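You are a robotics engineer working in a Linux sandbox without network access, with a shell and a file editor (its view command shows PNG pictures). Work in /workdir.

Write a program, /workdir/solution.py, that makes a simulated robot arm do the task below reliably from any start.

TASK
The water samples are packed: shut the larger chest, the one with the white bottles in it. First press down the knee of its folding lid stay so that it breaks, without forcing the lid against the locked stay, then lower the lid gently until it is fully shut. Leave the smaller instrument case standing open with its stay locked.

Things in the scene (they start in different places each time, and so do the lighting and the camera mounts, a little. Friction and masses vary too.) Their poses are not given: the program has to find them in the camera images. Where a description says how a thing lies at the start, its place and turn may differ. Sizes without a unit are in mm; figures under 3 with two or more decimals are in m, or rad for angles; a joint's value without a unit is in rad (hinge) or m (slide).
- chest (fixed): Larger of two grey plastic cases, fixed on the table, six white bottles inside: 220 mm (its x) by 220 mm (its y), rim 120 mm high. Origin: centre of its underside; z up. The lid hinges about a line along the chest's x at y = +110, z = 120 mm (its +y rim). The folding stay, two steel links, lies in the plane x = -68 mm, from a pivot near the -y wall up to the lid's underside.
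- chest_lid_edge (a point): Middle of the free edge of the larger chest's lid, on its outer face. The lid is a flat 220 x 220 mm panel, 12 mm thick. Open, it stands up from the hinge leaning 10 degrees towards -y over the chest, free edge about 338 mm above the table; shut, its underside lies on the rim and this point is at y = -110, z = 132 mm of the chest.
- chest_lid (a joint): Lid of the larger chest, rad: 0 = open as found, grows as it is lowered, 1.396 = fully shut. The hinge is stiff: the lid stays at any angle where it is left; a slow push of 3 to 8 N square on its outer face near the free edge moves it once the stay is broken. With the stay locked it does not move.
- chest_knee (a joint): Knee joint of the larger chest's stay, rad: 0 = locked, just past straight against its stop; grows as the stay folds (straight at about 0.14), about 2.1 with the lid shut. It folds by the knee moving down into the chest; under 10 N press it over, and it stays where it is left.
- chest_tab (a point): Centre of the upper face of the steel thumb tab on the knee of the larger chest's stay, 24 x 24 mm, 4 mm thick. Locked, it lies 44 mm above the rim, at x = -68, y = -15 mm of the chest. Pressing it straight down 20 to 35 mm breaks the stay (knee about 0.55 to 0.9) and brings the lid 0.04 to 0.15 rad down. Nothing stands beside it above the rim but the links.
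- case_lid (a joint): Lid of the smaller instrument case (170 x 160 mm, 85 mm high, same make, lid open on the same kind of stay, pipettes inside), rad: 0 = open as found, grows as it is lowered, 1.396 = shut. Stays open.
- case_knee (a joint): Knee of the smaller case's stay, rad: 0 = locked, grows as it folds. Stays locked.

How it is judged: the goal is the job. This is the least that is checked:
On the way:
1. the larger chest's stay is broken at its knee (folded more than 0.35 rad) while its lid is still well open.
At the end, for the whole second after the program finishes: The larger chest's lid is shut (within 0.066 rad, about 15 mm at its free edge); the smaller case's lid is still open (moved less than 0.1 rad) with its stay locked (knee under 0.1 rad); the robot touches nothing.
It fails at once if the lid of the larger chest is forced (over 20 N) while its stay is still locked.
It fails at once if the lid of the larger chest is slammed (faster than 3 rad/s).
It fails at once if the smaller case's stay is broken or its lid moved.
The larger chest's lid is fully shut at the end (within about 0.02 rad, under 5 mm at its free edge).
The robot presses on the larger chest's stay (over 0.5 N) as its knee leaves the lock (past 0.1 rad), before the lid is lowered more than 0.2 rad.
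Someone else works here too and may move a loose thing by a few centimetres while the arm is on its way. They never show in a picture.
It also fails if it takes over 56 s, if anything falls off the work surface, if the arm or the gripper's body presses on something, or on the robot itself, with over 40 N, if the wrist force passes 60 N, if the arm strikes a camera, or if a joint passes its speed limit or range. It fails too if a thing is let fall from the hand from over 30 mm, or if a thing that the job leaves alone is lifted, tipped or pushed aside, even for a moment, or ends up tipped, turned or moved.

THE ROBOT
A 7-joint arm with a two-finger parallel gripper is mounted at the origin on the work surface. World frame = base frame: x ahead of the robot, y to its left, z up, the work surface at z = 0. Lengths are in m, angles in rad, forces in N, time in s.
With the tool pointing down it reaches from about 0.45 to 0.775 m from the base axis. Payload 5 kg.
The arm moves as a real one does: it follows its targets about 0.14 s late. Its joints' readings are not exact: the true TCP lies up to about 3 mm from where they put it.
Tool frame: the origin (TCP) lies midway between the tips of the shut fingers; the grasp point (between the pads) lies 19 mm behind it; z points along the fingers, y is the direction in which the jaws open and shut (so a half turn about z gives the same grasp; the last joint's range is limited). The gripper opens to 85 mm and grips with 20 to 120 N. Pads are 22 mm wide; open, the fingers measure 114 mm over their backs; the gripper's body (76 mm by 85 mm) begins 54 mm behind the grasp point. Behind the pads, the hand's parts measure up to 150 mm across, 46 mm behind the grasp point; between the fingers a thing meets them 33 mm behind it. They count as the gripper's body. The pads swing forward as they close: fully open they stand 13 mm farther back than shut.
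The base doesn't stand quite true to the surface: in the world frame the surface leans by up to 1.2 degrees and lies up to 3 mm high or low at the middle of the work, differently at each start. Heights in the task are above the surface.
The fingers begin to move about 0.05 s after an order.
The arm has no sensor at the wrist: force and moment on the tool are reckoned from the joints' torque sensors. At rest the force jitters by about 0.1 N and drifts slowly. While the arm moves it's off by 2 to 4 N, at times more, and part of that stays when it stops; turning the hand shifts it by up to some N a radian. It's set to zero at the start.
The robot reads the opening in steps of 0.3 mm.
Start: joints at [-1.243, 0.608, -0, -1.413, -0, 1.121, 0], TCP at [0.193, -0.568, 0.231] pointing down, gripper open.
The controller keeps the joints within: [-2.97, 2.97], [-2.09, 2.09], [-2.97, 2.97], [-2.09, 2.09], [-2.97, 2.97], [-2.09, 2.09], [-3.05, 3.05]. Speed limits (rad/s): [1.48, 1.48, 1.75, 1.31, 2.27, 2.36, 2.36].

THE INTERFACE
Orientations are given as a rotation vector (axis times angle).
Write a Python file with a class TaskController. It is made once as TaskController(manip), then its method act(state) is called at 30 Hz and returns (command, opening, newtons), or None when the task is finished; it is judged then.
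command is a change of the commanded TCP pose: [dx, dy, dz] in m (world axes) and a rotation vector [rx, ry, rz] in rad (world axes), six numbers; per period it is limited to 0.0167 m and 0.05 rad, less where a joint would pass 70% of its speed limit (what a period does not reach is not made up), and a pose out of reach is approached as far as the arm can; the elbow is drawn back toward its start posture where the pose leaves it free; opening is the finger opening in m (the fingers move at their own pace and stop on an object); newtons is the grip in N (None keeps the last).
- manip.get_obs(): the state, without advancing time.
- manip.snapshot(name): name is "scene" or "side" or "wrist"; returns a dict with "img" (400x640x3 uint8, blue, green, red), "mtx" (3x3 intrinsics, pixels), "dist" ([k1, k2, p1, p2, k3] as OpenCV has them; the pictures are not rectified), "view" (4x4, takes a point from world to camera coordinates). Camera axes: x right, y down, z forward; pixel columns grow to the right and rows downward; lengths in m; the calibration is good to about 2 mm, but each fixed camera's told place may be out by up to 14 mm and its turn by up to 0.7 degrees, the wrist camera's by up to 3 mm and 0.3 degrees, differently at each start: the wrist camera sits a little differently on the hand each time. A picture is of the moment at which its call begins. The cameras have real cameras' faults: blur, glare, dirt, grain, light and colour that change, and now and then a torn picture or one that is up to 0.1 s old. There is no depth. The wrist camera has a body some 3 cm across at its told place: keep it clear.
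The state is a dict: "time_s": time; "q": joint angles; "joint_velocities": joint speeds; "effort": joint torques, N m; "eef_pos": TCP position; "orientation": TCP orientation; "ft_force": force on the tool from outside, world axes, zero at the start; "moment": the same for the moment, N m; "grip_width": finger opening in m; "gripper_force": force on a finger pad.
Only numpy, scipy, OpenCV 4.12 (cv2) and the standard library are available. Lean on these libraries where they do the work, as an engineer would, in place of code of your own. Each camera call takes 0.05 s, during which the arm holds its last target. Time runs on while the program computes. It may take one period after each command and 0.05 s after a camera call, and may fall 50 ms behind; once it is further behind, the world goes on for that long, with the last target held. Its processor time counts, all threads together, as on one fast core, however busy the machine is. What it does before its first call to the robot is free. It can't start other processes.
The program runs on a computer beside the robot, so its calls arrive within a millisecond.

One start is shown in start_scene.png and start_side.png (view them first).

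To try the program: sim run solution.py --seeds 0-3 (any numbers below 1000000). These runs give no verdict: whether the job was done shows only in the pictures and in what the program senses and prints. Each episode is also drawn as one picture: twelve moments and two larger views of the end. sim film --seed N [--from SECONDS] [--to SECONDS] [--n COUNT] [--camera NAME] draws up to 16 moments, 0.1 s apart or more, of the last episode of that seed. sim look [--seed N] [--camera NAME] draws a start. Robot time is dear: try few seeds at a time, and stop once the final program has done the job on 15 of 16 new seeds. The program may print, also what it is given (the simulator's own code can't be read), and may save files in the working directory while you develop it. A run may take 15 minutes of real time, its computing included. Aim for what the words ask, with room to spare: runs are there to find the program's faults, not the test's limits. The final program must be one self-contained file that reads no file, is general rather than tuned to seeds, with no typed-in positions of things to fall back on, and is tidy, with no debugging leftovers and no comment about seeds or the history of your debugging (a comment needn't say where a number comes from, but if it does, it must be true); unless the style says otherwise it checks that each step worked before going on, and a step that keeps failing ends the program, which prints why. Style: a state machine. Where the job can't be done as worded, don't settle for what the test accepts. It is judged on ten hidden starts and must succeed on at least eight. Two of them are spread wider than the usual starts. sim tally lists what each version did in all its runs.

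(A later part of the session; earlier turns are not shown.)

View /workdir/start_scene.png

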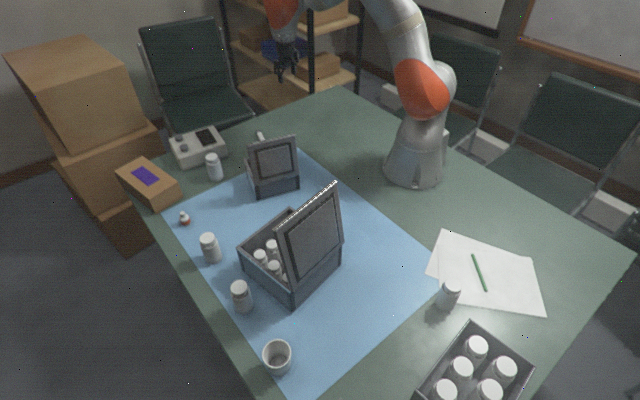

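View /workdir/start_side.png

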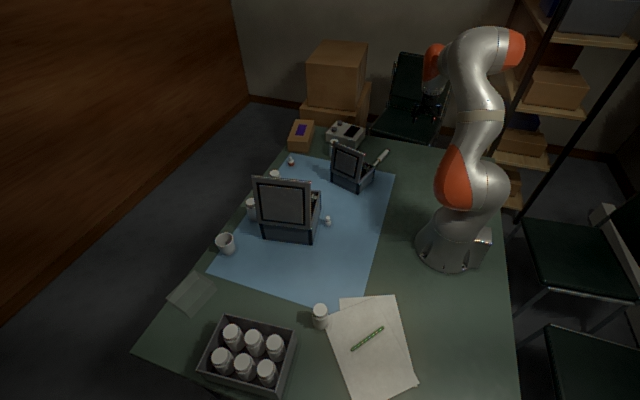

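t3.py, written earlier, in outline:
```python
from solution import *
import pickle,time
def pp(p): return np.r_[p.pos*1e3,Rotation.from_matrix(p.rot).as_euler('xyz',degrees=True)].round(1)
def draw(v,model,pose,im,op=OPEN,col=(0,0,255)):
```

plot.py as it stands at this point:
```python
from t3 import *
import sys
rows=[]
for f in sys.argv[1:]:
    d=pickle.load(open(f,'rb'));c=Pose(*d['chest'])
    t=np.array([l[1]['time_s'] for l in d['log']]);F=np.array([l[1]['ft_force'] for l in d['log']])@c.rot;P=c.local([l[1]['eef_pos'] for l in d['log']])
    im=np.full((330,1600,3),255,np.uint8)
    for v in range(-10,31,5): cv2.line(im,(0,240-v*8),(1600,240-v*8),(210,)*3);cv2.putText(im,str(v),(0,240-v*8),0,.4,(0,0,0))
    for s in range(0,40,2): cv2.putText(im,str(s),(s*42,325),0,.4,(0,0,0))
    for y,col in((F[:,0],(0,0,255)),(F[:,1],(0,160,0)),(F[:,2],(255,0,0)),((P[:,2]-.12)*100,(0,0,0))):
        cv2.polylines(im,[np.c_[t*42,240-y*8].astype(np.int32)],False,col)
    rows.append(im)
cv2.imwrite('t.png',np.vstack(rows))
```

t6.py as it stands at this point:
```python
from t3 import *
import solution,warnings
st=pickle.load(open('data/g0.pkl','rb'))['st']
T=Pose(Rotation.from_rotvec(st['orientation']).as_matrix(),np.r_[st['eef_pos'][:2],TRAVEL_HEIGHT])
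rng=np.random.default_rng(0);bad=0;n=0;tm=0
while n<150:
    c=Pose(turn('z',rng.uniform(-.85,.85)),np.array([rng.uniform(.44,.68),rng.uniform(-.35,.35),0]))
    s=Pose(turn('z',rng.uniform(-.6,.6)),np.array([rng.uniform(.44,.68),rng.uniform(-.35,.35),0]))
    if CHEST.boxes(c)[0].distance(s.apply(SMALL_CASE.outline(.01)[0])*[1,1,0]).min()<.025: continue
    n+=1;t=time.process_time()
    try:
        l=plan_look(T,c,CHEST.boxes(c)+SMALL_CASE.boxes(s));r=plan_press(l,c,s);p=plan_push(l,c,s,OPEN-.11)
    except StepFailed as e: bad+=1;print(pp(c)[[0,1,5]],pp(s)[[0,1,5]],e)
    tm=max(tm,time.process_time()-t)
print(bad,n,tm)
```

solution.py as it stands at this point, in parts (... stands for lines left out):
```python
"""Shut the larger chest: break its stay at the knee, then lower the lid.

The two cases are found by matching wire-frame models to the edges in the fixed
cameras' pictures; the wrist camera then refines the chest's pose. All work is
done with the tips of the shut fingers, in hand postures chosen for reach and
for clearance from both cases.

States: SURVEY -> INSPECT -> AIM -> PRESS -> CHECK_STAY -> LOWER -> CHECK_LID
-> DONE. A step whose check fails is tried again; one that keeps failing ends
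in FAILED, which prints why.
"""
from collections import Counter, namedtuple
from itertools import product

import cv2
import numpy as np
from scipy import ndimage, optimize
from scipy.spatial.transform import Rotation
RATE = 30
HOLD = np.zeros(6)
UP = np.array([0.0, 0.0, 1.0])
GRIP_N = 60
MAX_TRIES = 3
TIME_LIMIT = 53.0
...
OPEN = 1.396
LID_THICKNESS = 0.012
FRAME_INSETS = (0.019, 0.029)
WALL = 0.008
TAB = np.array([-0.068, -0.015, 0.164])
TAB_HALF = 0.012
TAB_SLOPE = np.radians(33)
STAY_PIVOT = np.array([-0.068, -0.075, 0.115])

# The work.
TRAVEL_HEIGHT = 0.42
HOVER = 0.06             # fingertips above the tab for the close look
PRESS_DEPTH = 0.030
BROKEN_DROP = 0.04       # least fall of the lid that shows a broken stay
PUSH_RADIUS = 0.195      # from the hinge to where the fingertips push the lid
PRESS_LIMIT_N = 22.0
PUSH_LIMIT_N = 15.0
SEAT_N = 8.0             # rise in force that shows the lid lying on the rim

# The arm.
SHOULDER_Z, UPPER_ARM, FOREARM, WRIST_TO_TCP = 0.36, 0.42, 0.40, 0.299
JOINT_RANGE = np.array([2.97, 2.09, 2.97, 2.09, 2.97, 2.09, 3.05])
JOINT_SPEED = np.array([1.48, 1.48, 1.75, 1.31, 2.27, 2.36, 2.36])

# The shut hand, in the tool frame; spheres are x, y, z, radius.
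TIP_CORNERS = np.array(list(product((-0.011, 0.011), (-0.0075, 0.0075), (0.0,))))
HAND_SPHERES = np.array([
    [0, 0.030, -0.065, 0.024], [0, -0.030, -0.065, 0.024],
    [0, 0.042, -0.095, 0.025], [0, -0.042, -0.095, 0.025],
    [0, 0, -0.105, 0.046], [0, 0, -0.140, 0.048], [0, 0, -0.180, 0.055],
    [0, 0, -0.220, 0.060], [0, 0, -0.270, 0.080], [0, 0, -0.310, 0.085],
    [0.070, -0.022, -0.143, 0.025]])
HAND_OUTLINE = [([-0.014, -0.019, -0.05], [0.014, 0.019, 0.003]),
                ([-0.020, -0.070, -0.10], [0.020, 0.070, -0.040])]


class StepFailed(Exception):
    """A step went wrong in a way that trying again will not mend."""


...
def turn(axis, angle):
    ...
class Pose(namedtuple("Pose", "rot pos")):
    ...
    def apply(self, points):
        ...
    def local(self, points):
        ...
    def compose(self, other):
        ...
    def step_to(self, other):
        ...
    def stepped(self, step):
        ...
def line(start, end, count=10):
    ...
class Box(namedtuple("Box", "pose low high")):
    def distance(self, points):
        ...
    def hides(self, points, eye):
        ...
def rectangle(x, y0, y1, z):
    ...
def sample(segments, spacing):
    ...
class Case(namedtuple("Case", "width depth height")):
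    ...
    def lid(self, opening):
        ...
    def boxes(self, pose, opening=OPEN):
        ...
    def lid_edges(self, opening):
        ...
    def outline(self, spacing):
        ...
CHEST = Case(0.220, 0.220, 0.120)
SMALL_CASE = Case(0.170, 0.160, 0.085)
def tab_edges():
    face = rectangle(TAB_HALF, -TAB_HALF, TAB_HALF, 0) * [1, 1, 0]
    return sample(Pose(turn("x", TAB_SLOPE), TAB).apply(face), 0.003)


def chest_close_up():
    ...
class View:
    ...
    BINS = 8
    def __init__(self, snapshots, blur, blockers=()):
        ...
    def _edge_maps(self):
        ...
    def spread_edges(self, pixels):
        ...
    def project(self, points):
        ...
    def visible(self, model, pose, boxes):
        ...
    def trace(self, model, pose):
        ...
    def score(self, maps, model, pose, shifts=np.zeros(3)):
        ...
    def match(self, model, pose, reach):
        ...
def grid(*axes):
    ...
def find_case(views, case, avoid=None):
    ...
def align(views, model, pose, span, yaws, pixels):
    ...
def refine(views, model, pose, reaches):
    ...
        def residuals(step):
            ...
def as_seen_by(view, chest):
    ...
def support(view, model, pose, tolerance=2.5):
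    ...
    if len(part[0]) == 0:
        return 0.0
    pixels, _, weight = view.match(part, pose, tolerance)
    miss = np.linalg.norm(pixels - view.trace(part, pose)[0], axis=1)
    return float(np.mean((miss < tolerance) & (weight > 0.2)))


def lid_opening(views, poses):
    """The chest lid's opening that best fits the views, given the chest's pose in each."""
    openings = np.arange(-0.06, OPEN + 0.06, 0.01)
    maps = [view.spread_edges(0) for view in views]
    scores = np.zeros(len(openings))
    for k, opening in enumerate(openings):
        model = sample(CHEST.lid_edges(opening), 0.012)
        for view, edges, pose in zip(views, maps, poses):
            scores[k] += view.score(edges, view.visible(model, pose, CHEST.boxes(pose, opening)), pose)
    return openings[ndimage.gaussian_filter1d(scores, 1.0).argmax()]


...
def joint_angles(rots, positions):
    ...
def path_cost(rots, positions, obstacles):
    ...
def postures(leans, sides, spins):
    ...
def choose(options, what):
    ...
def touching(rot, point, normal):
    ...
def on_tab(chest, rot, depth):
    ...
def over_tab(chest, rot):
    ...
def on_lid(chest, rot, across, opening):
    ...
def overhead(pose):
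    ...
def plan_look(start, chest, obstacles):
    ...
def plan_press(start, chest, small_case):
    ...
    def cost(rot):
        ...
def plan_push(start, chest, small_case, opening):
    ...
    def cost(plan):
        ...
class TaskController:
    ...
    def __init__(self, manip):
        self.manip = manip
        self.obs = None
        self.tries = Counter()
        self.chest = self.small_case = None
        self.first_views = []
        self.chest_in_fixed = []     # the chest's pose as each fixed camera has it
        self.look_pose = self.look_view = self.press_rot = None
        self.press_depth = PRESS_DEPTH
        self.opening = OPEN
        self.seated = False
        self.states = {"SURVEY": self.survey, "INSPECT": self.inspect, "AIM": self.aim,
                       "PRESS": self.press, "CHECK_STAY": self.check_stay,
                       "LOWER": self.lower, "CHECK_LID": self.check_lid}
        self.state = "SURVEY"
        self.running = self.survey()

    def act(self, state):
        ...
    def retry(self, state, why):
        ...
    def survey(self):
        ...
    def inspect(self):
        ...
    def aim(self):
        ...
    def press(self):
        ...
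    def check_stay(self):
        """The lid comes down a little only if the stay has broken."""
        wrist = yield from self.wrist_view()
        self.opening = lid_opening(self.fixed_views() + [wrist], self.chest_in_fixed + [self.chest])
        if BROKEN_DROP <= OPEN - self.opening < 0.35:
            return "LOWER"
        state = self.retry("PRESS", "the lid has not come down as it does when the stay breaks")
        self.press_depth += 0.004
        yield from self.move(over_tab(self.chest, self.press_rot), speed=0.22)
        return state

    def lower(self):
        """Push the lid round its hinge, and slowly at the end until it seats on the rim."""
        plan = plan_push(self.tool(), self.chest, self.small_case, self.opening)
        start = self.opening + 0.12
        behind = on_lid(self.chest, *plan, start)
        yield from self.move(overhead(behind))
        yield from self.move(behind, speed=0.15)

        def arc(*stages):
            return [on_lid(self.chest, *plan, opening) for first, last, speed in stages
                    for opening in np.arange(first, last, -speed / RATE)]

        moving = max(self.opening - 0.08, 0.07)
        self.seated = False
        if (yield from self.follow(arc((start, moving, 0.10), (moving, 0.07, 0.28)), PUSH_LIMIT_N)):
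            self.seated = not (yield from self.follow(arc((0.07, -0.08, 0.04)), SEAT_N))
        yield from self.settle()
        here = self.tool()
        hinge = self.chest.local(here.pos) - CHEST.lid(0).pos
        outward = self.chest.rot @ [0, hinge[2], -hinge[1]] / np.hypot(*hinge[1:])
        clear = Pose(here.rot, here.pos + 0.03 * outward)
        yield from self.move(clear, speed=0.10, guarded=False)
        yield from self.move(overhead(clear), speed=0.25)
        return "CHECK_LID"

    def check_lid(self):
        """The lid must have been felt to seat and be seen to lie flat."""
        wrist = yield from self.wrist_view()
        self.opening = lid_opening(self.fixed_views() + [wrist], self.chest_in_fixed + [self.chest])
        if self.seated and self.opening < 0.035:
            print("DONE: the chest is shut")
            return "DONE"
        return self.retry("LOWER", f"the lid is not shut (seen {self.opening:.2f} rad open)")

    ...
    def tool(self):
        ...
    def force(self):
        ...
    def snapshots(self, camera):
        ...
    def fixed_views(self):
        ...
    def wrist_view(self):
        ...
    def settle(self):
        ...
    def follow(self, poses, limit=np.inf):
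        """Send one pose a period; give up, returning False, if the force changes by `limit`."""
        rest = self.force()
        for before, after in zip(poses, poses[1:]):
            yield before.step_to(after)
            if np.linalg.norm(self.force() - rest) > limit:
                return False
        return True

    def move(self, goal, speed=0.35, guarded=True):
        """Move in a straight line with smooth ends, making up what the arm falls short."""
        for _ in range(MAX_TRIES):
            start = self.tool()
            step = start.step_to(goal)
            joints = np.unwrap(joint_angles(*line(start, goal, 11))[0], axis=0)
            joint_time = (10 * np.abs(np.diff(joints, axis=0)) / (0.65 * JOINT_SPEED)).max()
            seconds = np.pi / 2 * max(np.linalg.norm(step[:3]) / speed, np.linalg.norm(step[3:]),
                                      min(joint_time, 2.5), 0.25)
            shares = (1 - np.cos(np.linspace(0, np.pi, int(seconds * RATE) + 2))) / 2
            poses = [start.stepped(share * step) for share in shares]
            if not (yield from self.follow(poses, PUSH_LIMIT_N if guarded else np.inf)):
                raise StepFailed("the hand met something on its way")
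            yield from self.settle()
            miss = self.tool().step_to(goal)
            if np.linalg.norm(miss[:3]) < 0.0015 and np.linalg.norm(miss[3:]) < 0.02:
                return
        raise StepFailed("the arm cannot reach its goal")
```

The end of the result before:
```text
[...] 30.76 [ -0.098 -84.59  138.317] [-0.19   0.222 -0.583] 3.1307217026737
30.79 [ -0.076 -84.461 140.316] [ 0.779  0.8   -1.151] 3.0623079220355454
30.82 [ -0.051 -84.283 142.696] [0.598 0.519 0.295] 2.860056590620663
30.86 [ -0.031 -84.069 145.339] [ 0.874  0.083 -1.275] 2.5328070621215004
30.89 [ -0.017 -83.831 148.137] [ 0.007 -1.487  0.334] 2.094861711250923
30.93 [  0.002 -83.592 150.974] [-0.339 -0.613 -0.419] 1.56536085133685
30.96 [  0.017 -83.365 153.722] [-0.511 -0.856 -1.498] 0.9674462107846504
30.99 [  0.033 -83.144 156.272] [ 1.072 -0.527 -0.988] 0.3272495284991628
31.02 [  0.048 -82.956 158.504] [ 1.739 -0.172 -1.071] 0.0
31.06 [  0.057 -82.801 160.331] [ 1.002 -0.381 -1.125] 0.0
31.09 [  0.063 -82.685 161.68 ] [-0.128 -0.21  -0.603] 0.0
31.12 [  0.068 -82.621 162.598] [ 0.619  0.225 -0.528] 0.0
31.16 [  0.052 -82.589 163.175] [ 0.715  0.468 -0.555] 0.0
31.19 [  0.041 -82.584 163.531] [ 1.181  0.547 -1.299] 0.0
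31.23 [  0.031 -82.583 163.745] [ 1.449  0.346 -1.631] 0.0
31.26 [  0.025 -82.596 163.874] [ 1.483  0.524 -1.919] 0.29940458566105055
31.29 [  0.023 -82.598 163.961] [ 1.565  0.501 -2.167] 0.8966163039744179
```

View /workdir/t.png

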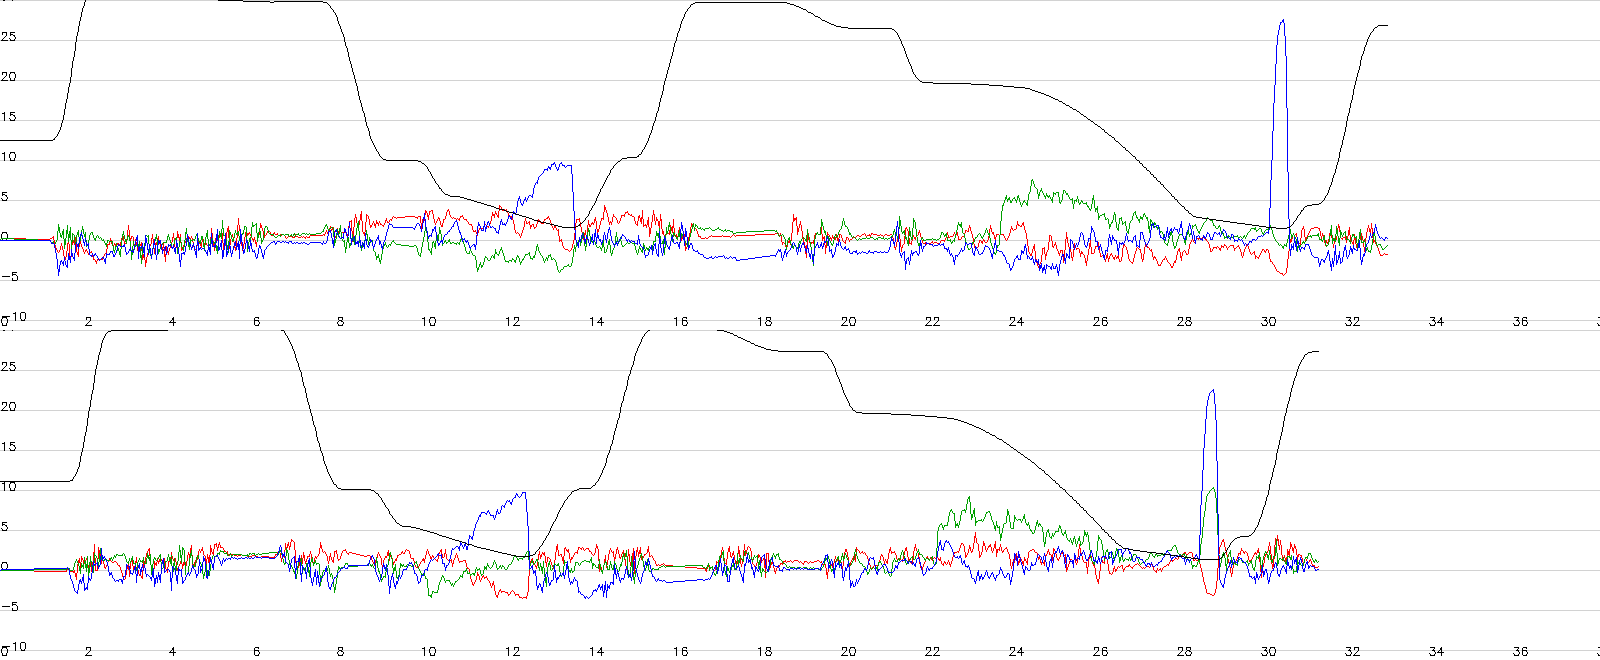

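```bash
cd /workdir; sim film --seed 0 --from 10.4 --to 14 --n 9 --camera wrist; python3 - <<'E'
s=open('solution.py').read()
s=s.replace('''        moving = max(self.opening - 0.08, 0.07)
        self.seated = False
        if (yield from self.follow(arc((start, moving, 0.10), (moving, 0.07, 0.28)), PUSH_LIMIT_N)):
            self.seated = not (yield from self.follow(arc((0.07, -0.08, 0.04)), SEAT_N))
''','''        moving = max(self.opening - 0.08, 0.11)
        swing = arc((start, moving, 0.10), (moving, 0.11, 0.28), (0.11, 0.05, 0.10))
        self.seated = False
        if (yield from self.follow(swing, PUSH_LIMIT_N)):
            self.seated = not (yield from self.follow(arc((0.05, -0.06, 0.025)), SEAT_N))
''')
s=s.replace("start = self.opening + 0.12","start = max(self.opening, 0) + 0.12")
s=s.replace('''        """Send one pose a period; give up, returning False, if the force changes by `limit`."""
        rest = self.force()
        for before, after in zip(poses, poses[1:]):
            yield before.step_to(after)
            if np.linalg.norm(self.force() - rest) > limit:
                return False
''','''        """Send one pose a period; give up, returning False, if the force changes by `limit`."""
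        rest = self.force()
        for k in range(1, len(poses)):
            yield poses[k - 1].step_to(poses[k])
            if np.linalg.norm(self.force() - rest) > limit:
                # Take back the motion that the lagging arm has not made yet.
                yield poses[k].step_to(poses[max(k - LAG_PERIODS, 0)])
                return False
''')
s=s.replace("SHOULDER_Z, UP","LAG_PERIODS = 4\nSHOULDER_Z, UP")
s=s.replace("PUSH_LIMIT_N = 15.0","PUSH_LIMIT_N = 16.0")
open('solution.py','w').write(s)
E
cat > ov.py <<'E'
from t3 import *
import sys
rows=[]
for f in sys.argv[1:]:
    d=pickle.load(open(f,'rb'));c=Pose(*d['chest']);r=[]
    for s,cam,sh,o in d['shots']:
        if cam=='wrist' and s in('INSPECT','AIM','CHECK_STAY') and len(r)<3:
            v=View(sh,1.3,hand(o));im=v.image.copy()
            if s!='CHECK_STAY': draw(v,chest_close_up(),c,im)
            r.append(cv2.resize(im,None,fx=.85,fy=.85,interpolation=cv2.INTER_AREA))
    while len(r)<3: r.append(r[0]*0)
    rows.append(np.hstack(r))
cv2.imwrite('t.png',np.vstack(rows))
E
python3 ov.py data/r_*; ls -t pics | head -1
```

View /workdir/t.png

```text
picture: /workdir/pics/part_0_0.png
part_0_0.png
```

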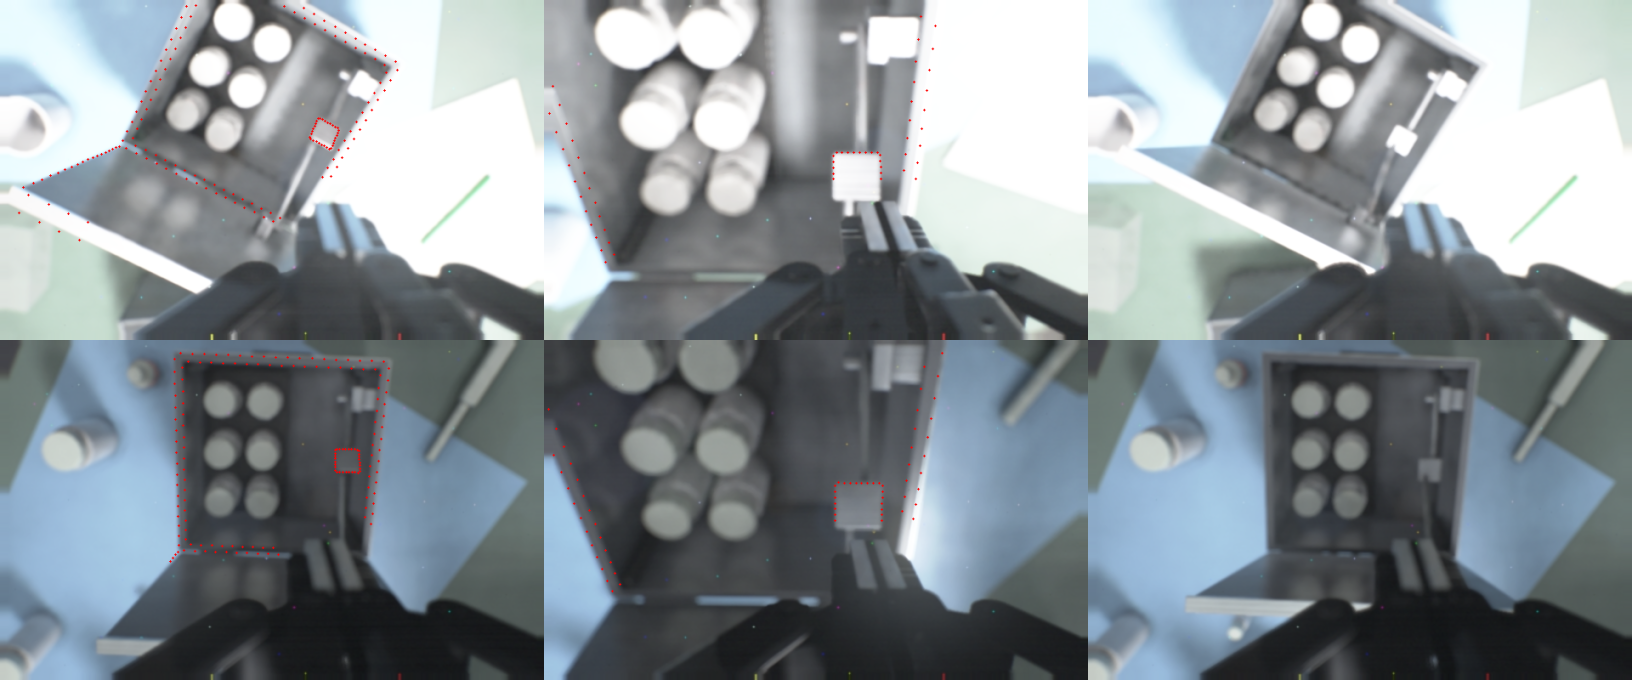

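View /workdir/pics/part_0_0.png

```bash
cd /workdir; python3 - <<'E'
s=open('solution.py').read()
s=s.replace("[([-0.014, -0.019, -0.05], [0.014, 0.019, 0.003]),","[([-0.013, -0.019, -0.06], [0.013, 0.019, 0.002]),")
s=s.replace("[0.020, 0.070, -0.040])]","[0.020, 0.070, -0.053])]")
s=s.replace("HOVER = 0.06 ","HOVER = 0.07 ")
s=s.replace("-TAB_HALF, TAB_HALF, 0) * [1, 1, 0]","-TAB_HALF, TAB_HALF, 0)")
open('solution.py','w').write(s)
E
rm data/r_*; cat solution.py devtail.py > dev.py; sim run dev.py --seeds 2,5,6,8 | grep -v find_case; python3 plot.py data/r_*; cp t.png t2.png; python3 ov.py data/r_*
```

View /workdir/t.png

View /workdir/t2.png

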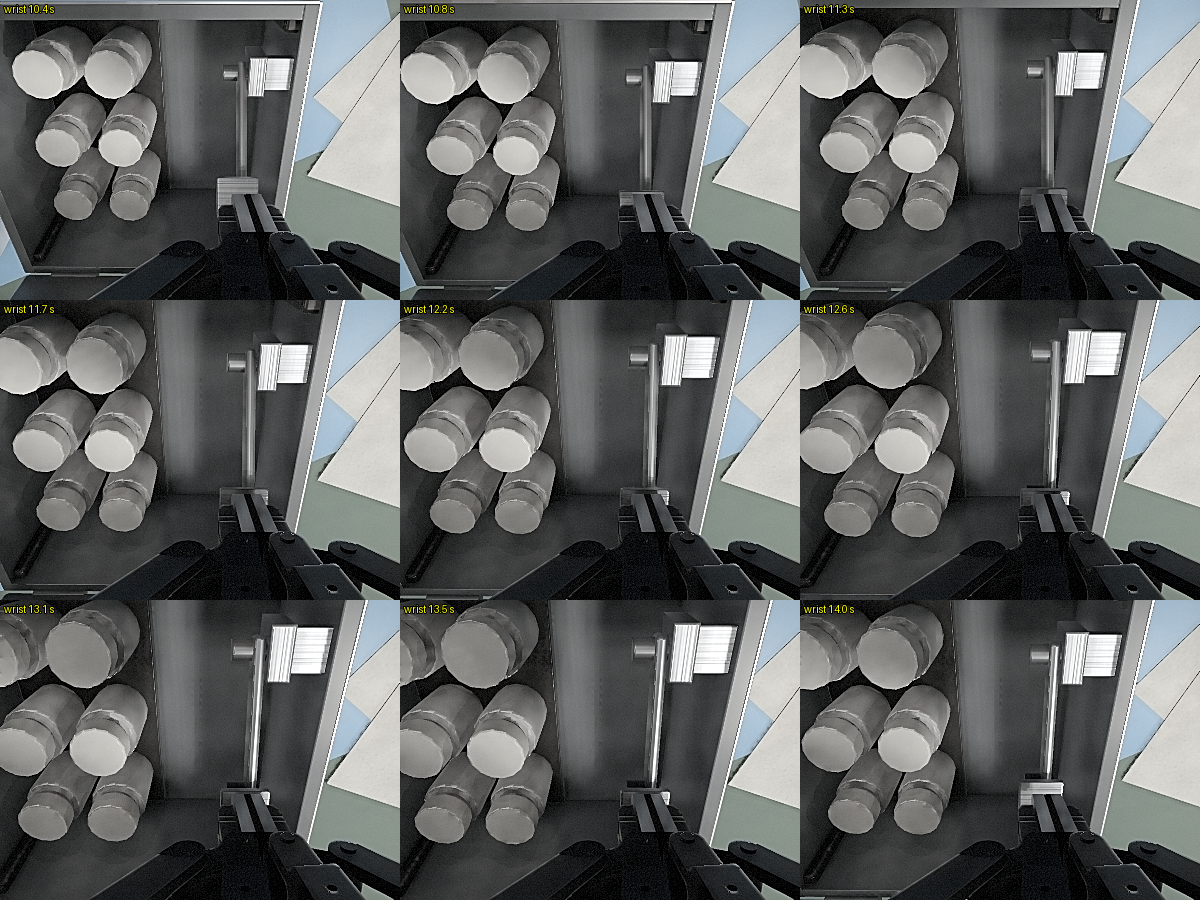

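```text
seed 2: ran (35.83 s, 2.16 s of it while the program computed)
  peaks (forces smoothed over 0.04 s; joint_speed as a share of its limit): {'wrist_N': 13.19, 'joint_speed': 0.51}
  printed:
    0.0 SURVEY
    2.6 INSPECT
        refine [491.5 123.2  -3.8  -0.1  -0.1 -38.4]
        support 0.82
    7.5 AIM
        refine [494.6 128.   -3.5   0.7   0.5 -38.3]
        support 1.0
    10.0 PRESS
    17.9 CHECK_STAY
        lid_opening 1.26
    18.1 LOWER
        force stop at 30.9 [  0.158 -84.512 136.333]
    33.6 CHECK_LID
        lid_opening -0.02
    DONE: the chest is shut
    33.7 DONE
    /workdir/data/r_495_128.pkl
seed 5: ran (33.82 s, 1.99 s of it while the program computed)
  peaks (forces smoothed over 0.04 s; joint_speed as a share of its limit): {'wrist_N': 11.61, 'joint_speed': 0.48}
  printed:
    0.0 SURVEY
    2.6 INSPECT
        refine [ 578.8 -250.    -8.4    1.5   -0.4   12.4]
        support 0.96
    5.9 AIM
        refine [ 577.2 -248.9   -8.6    2.     0.2   12.7]
        support 1.0
    8.4 PRESS
    16.4 CHECK_STAY
        lid_opening 1.29
    16.5 LOWER
        force stop at 29.0 [  0.236 -84.816 136.074]
    31.7 CHECK_LID
        lid_opening -0.02
    DONE: the chest is shut
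    31.8 DONE
    /workdir/data/r_577_-249.pkl
seed 6: ran (35.62 s, 1.98 s of it while the program computed)
  peaks (forces smoothed over 0.04 s; joint_speed as a share of its limit): {'wrist_N': 15.83, 'joint_speed': 0.48}
  printed:
    0.0 SURVEY
    2.7 INSPECT
        refine [531.6  80.3  -3.4  -1.2   0.6  -7.7]
        support 0.86
    7.0 AIM
        refine [532.9  80.3   1.5  -0.9   0.6  -7.6]
        support 1.0
    9.3 PRESS
    17.2 CHECK_STAY
        lid_opening 1.29
    17.3 LOWER
        force stop at 30.9 [  0.062 -85.017 131.705]
    33.5 CHECK_LID
        lid_opening 0.0
    DONE: the chest is shut
    33.6 DONE
    /workdir/data/r_533_80.pkl
seed 8: ran (37.28 s, 2.11 s of it while the program computed)
  peaks (forces smoothed over 0.04 s; joint_speed as a share of its limit): {'wrist_N': 14.6, 'joint_speed': 0.5}
  printed:
    0.0 SURVEY
    2.7 INSPECT
        refine [528.3 263.2  -4.9  -1.    0.5  21.6]
        support 0.85
    7.8 AIM
        refine [530.6 263.2  -1.8  -1.2   0.1  21.7]
        support 1.0
    10.8 PRESS
    18.7 CHECK_STAY
        lid_opening 1.28
    18.8 LOWER
        force stop at 32.5 [  0.08  -84.966 131.861]
    35.2 CHECK_LID
        lid_opening -0.03
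    DONE: the chest is shut
    35.3 DONE
    /workdir/data/r_531_263.pkl
seed 2 drawn, picture: /workdir/pics/film_22_2.png
seed 5 drawn, picture: /workdir/pics/film_22_5.png
seed 6 drawn, picture: /workdir/pics/film_22_6.png
seed 8 drawn, picture: /workdir/pics/film_22_8.png
4 run
```

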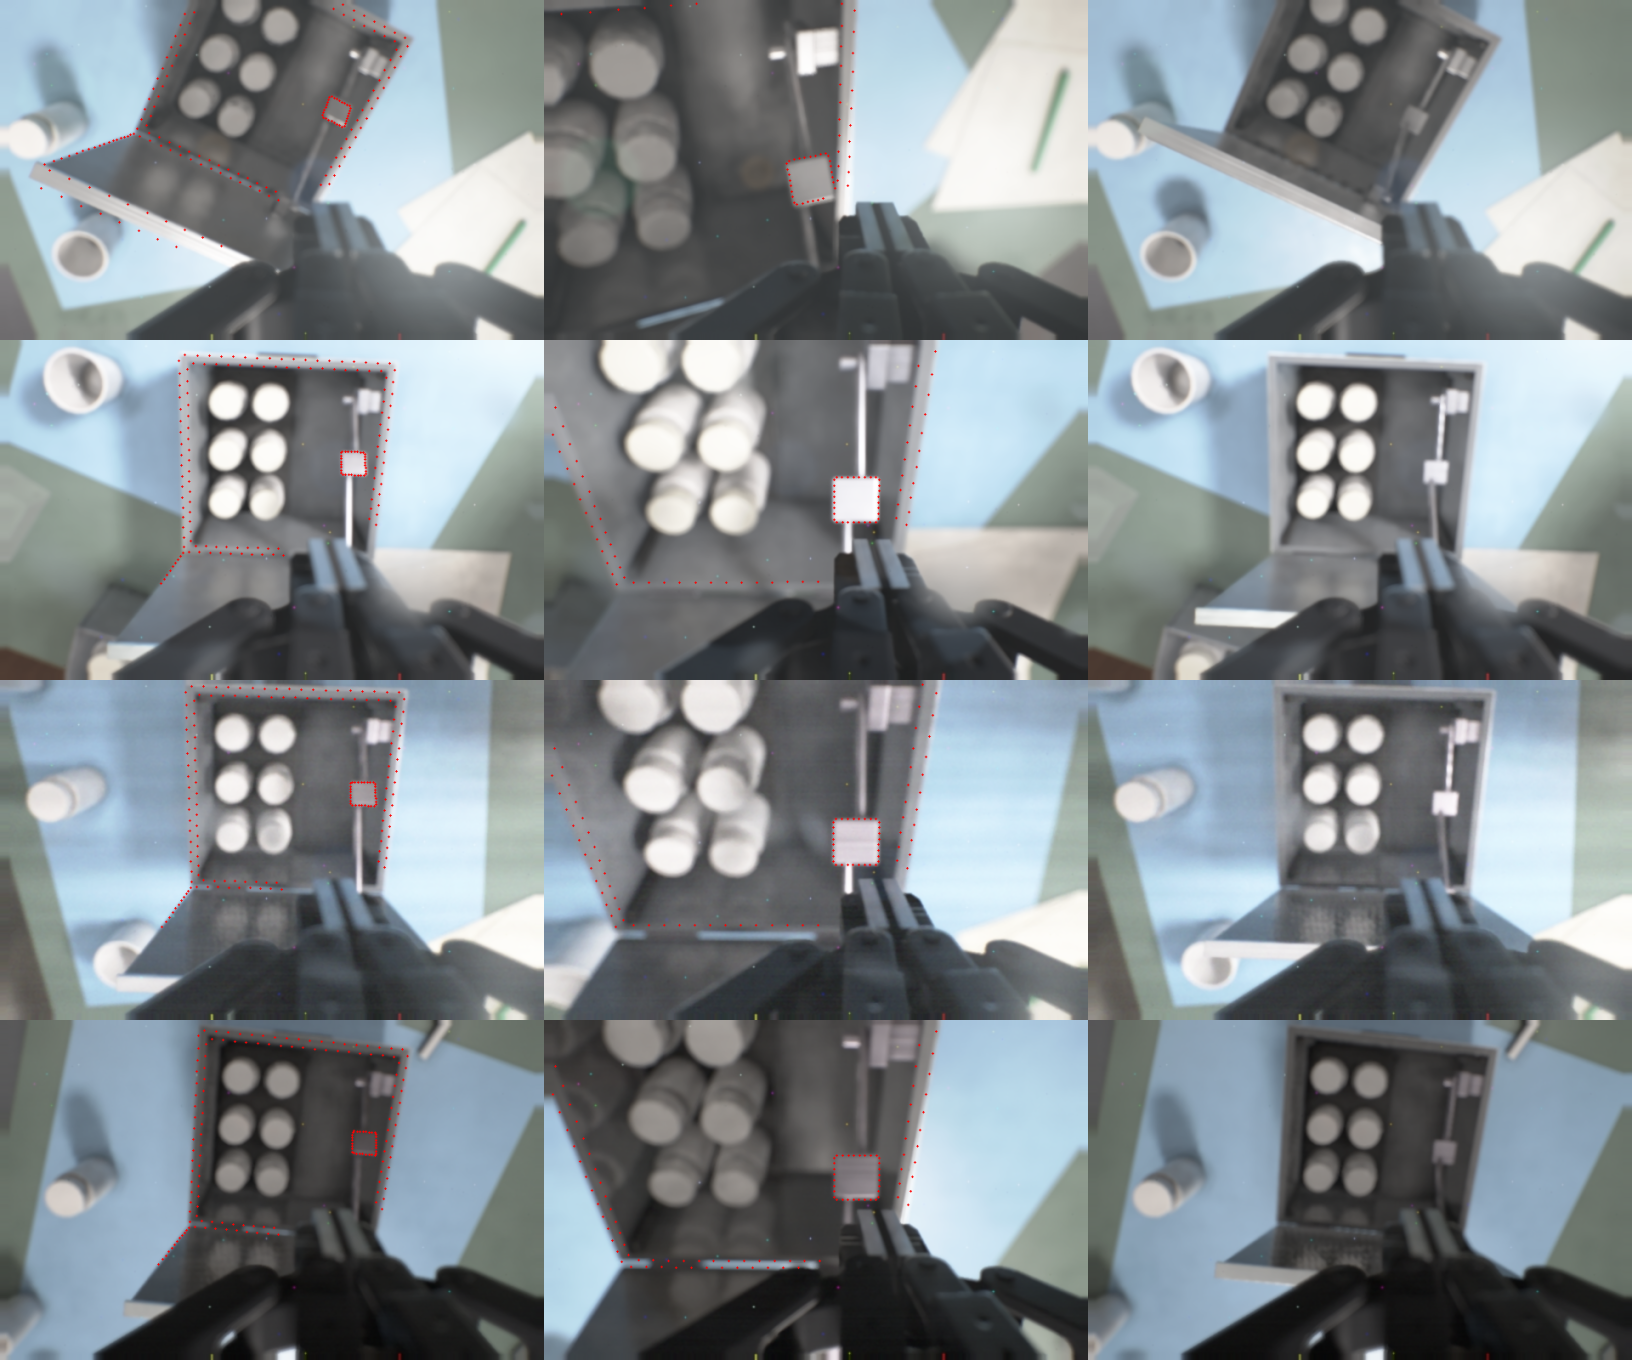

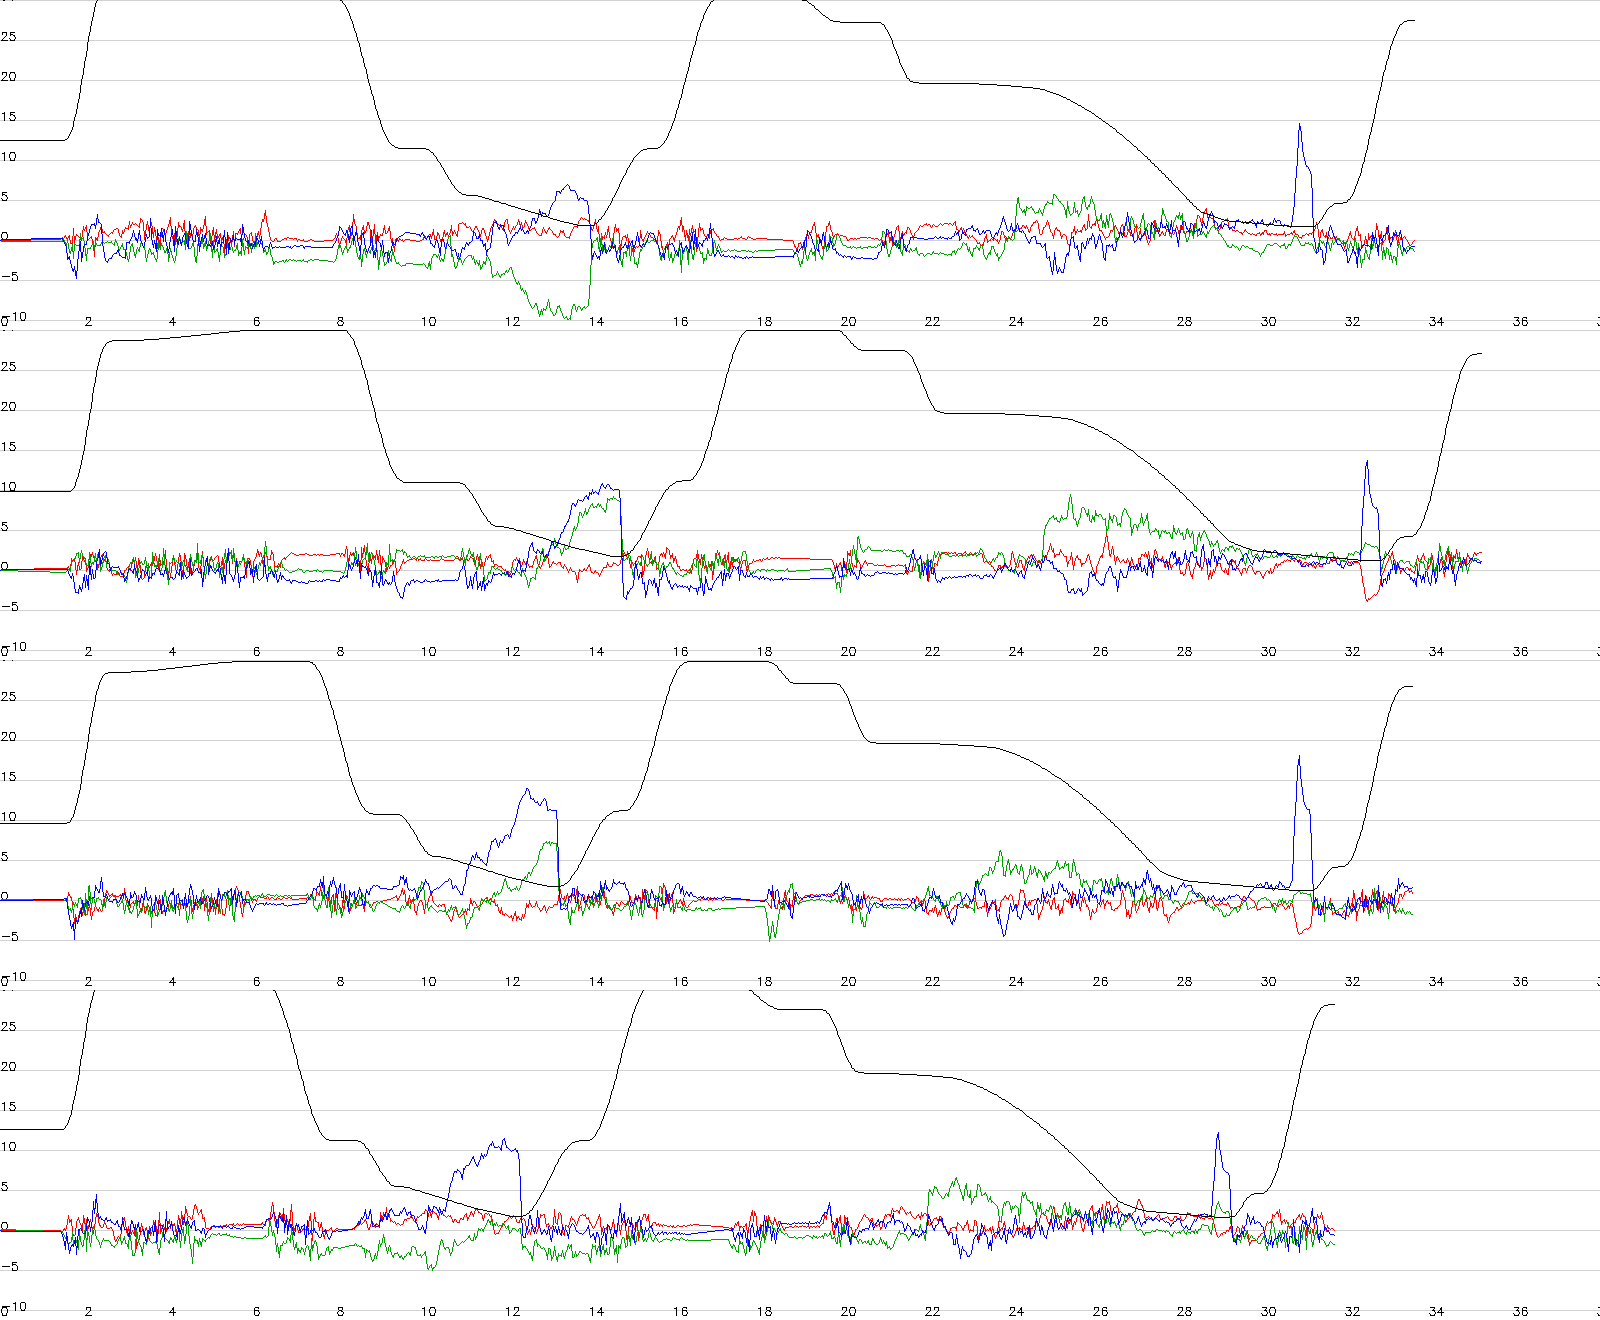

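```bash
cd /workdir; python3 - <<'E'
s=open('solution.py').read()
s=s.replace('''def lid_opening(views, poses):
    """The chest lid's opening that best fits the views, given the chest's pose in each."""
    openings = np.arange(-0.06, OPEN + 0.06, 0.01)
''','''def lid_opening(views, poses, least):
    """The lid's opening, from `least` up, that best fits the views, given the chest's pose in each."""
    openings = np.arange(least, OPEN + 0.06, 0.01)
''')
s=s.replace('''        wrist = yield from self.wrist_view()
        self.opening = lid_opening(self.fixed_views() + [wrist], self.chest_in_fixed + [self.chest])
        if BROKEN_DROP <= OPEN - self.opening < 0.35:
''','''        yield from self.measure_lid(least=OPEN - 0.3)
        if OPEN - self.opening >= BROKEN_DROP:
''')
s=s.replace('''        wrist = yield from self.wrist_view()
        self.opening = lid_opening(self.fixed_views() + [wrist], self.chest_in_fixed + [self.chest])
        if self.seated and self.opening < 0.035:
''','''        yield from self.measure_lid(least=-0.06)
        if self.seated and self.opening < 0.025:
''')
s=s.replace('''    # Motion
''','''    def measure_lid(self, least):
        wrist = yield from self.wrist_view()
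        self.opening = lid_opening(self.fixed_views() + [wrist],
                                   self.chest_in_fixed + [self.chest], least)

    # Motion
''')
s=s.replace("PUSH_LIMIT_N if guarded","TRAVEL_LIMIT_N if guarded")
s=s.replace("PRESS_LIMIT_N = 22.0","TRAVEL_LIMIT_N = 20.0\nPRESS_LIMIT_N = 25.0")
s=s.replace('''        return self.retry("LOWER", f"the lid is not shut (seen {self.opening:.2f} rad open)")''','''        felt = "felt" if self.seated else "not felt"
        return self.retry("LOWER", f"the lid looks {self.opening:.2f} rad open and was {felt} to seat")''')
open('solution.py','w').write(s)
E
cat > t7.py <<'E'
from t3 import *
import glob
rng=np.random.default_rng(1)
for f in sorted(glob.glob('data/r_*')):
    d=pickle.load(open(f,'rb'));c=Pose(*d['chest']);m=chest_close_up()
    vs=[View(sh,1.3,hand(o)) for s,cam,sh,o in d['shots'] if cam=='wrist']
    E=[];S=[]
    for i in range(12):
        p=Pose(turn('z',np.arctan2(c.rot[1,0],c.rot[0,0])+rng.uniform(-.14,.14)),np.r_[c.pos[:2]+rng.uniform(-.026,.026,2),0])
        p=refine(vs[:1],m,align(vs[:1],m,p,.032,range(-10,11,2),2),(3,2,1.5));S.append(support(vs[0],m,p))
        p=refine(vs[:2],m,align(vs[:2],m,p,.008,(-1,0,1),1),(4,3,2))
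        E.append([np.linalg.norm(p.apply(q)-c.apply(q))*1e3 for q in (TAB,[0,.07,.32],[0,-.085,.132])])
    # what the stay check reports for a lid that has not moved
    fx=[View(sh,.8) for s,cam,sh,o in d['shots'][:2]]
    print(f,np.max(E,0),min(S),'unmoved lid: %.2f'%lid_opening(fx+vs[:1],[Pose(*p) for p in d['fixed']]+[c],OPEN-.3))
E
python3 t7.py; sed -i 's/-.85,.85/-1.2,1.2/; s/uniform(.44,.68),rng.uniform(-.35,.35)/uniform(.42,.70),rng.uniform(-.38,.38)/g; s/n<150/n<400/' t6.py; python3 t6.py
```

```text
data/r_495_128.pkl [2.462 4.824 2.647] 0.7430167597765364 unmoved lid: 1.40
data/r_531_263.pkl [1.004 5.839 1.307] 0.8333333333333334 unmoved lid: 1.40
data/r_533_80.pkl [1.169 5.199 1.084] 0.834319526627219 unmoved lid: 1.39
data/r_577_-249.pkl [1.766 7.892 2.505] 0.9470588235294117 unmoved lid: 1.41
[ 691.  -368.8   58.8] [694.7 347.5  25. ] no hand posture is in reach and clear of the cases to press the tab
[692.3 296.4 -48.3] [ 554.4 -203.4   22.2] no hand posture is in reach and clear of the cases to lower the lid
[696.4 241.2 -64. ] [ 657.4 -183.8  -25.9] no hand posture is in reach and clear of the cases to lower the lid
[603.7 355.9 -62.1] [ 632.8 -206.2  -30. ] no hand posture is in reach and clear of the cases to lower the lid
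[668.1 301.7 -43.4] [ 668.1 -150.2   18.5] no hand posture is in reach and clear of the cases to lower the lid
[ 670.5 -351.3   63.5] [ 473.4 -149.5   -2.6] no hand posture is in reach and clear of the cases to press the tab
[447.  107.8 -62.1] [ 529.4 -143.9  -30.6] no hand posture is in reach and clear of the cases to press the tab
[446.9  39.  -66.7] [652.6 354.2  33.9] no hand posture is in reach and clear of the cases to press the tab
[677.5 356.1 -51.6] [597.9  33.8  24.1] no hand posture is in reach and clear of the cases to lower the lid
[428.5  62.2 -58.8] [ 608.6 -240.8   -6.5] no hand posture is in reach and clear of the cases to press the tab
10 400 0.31397565400000005
```

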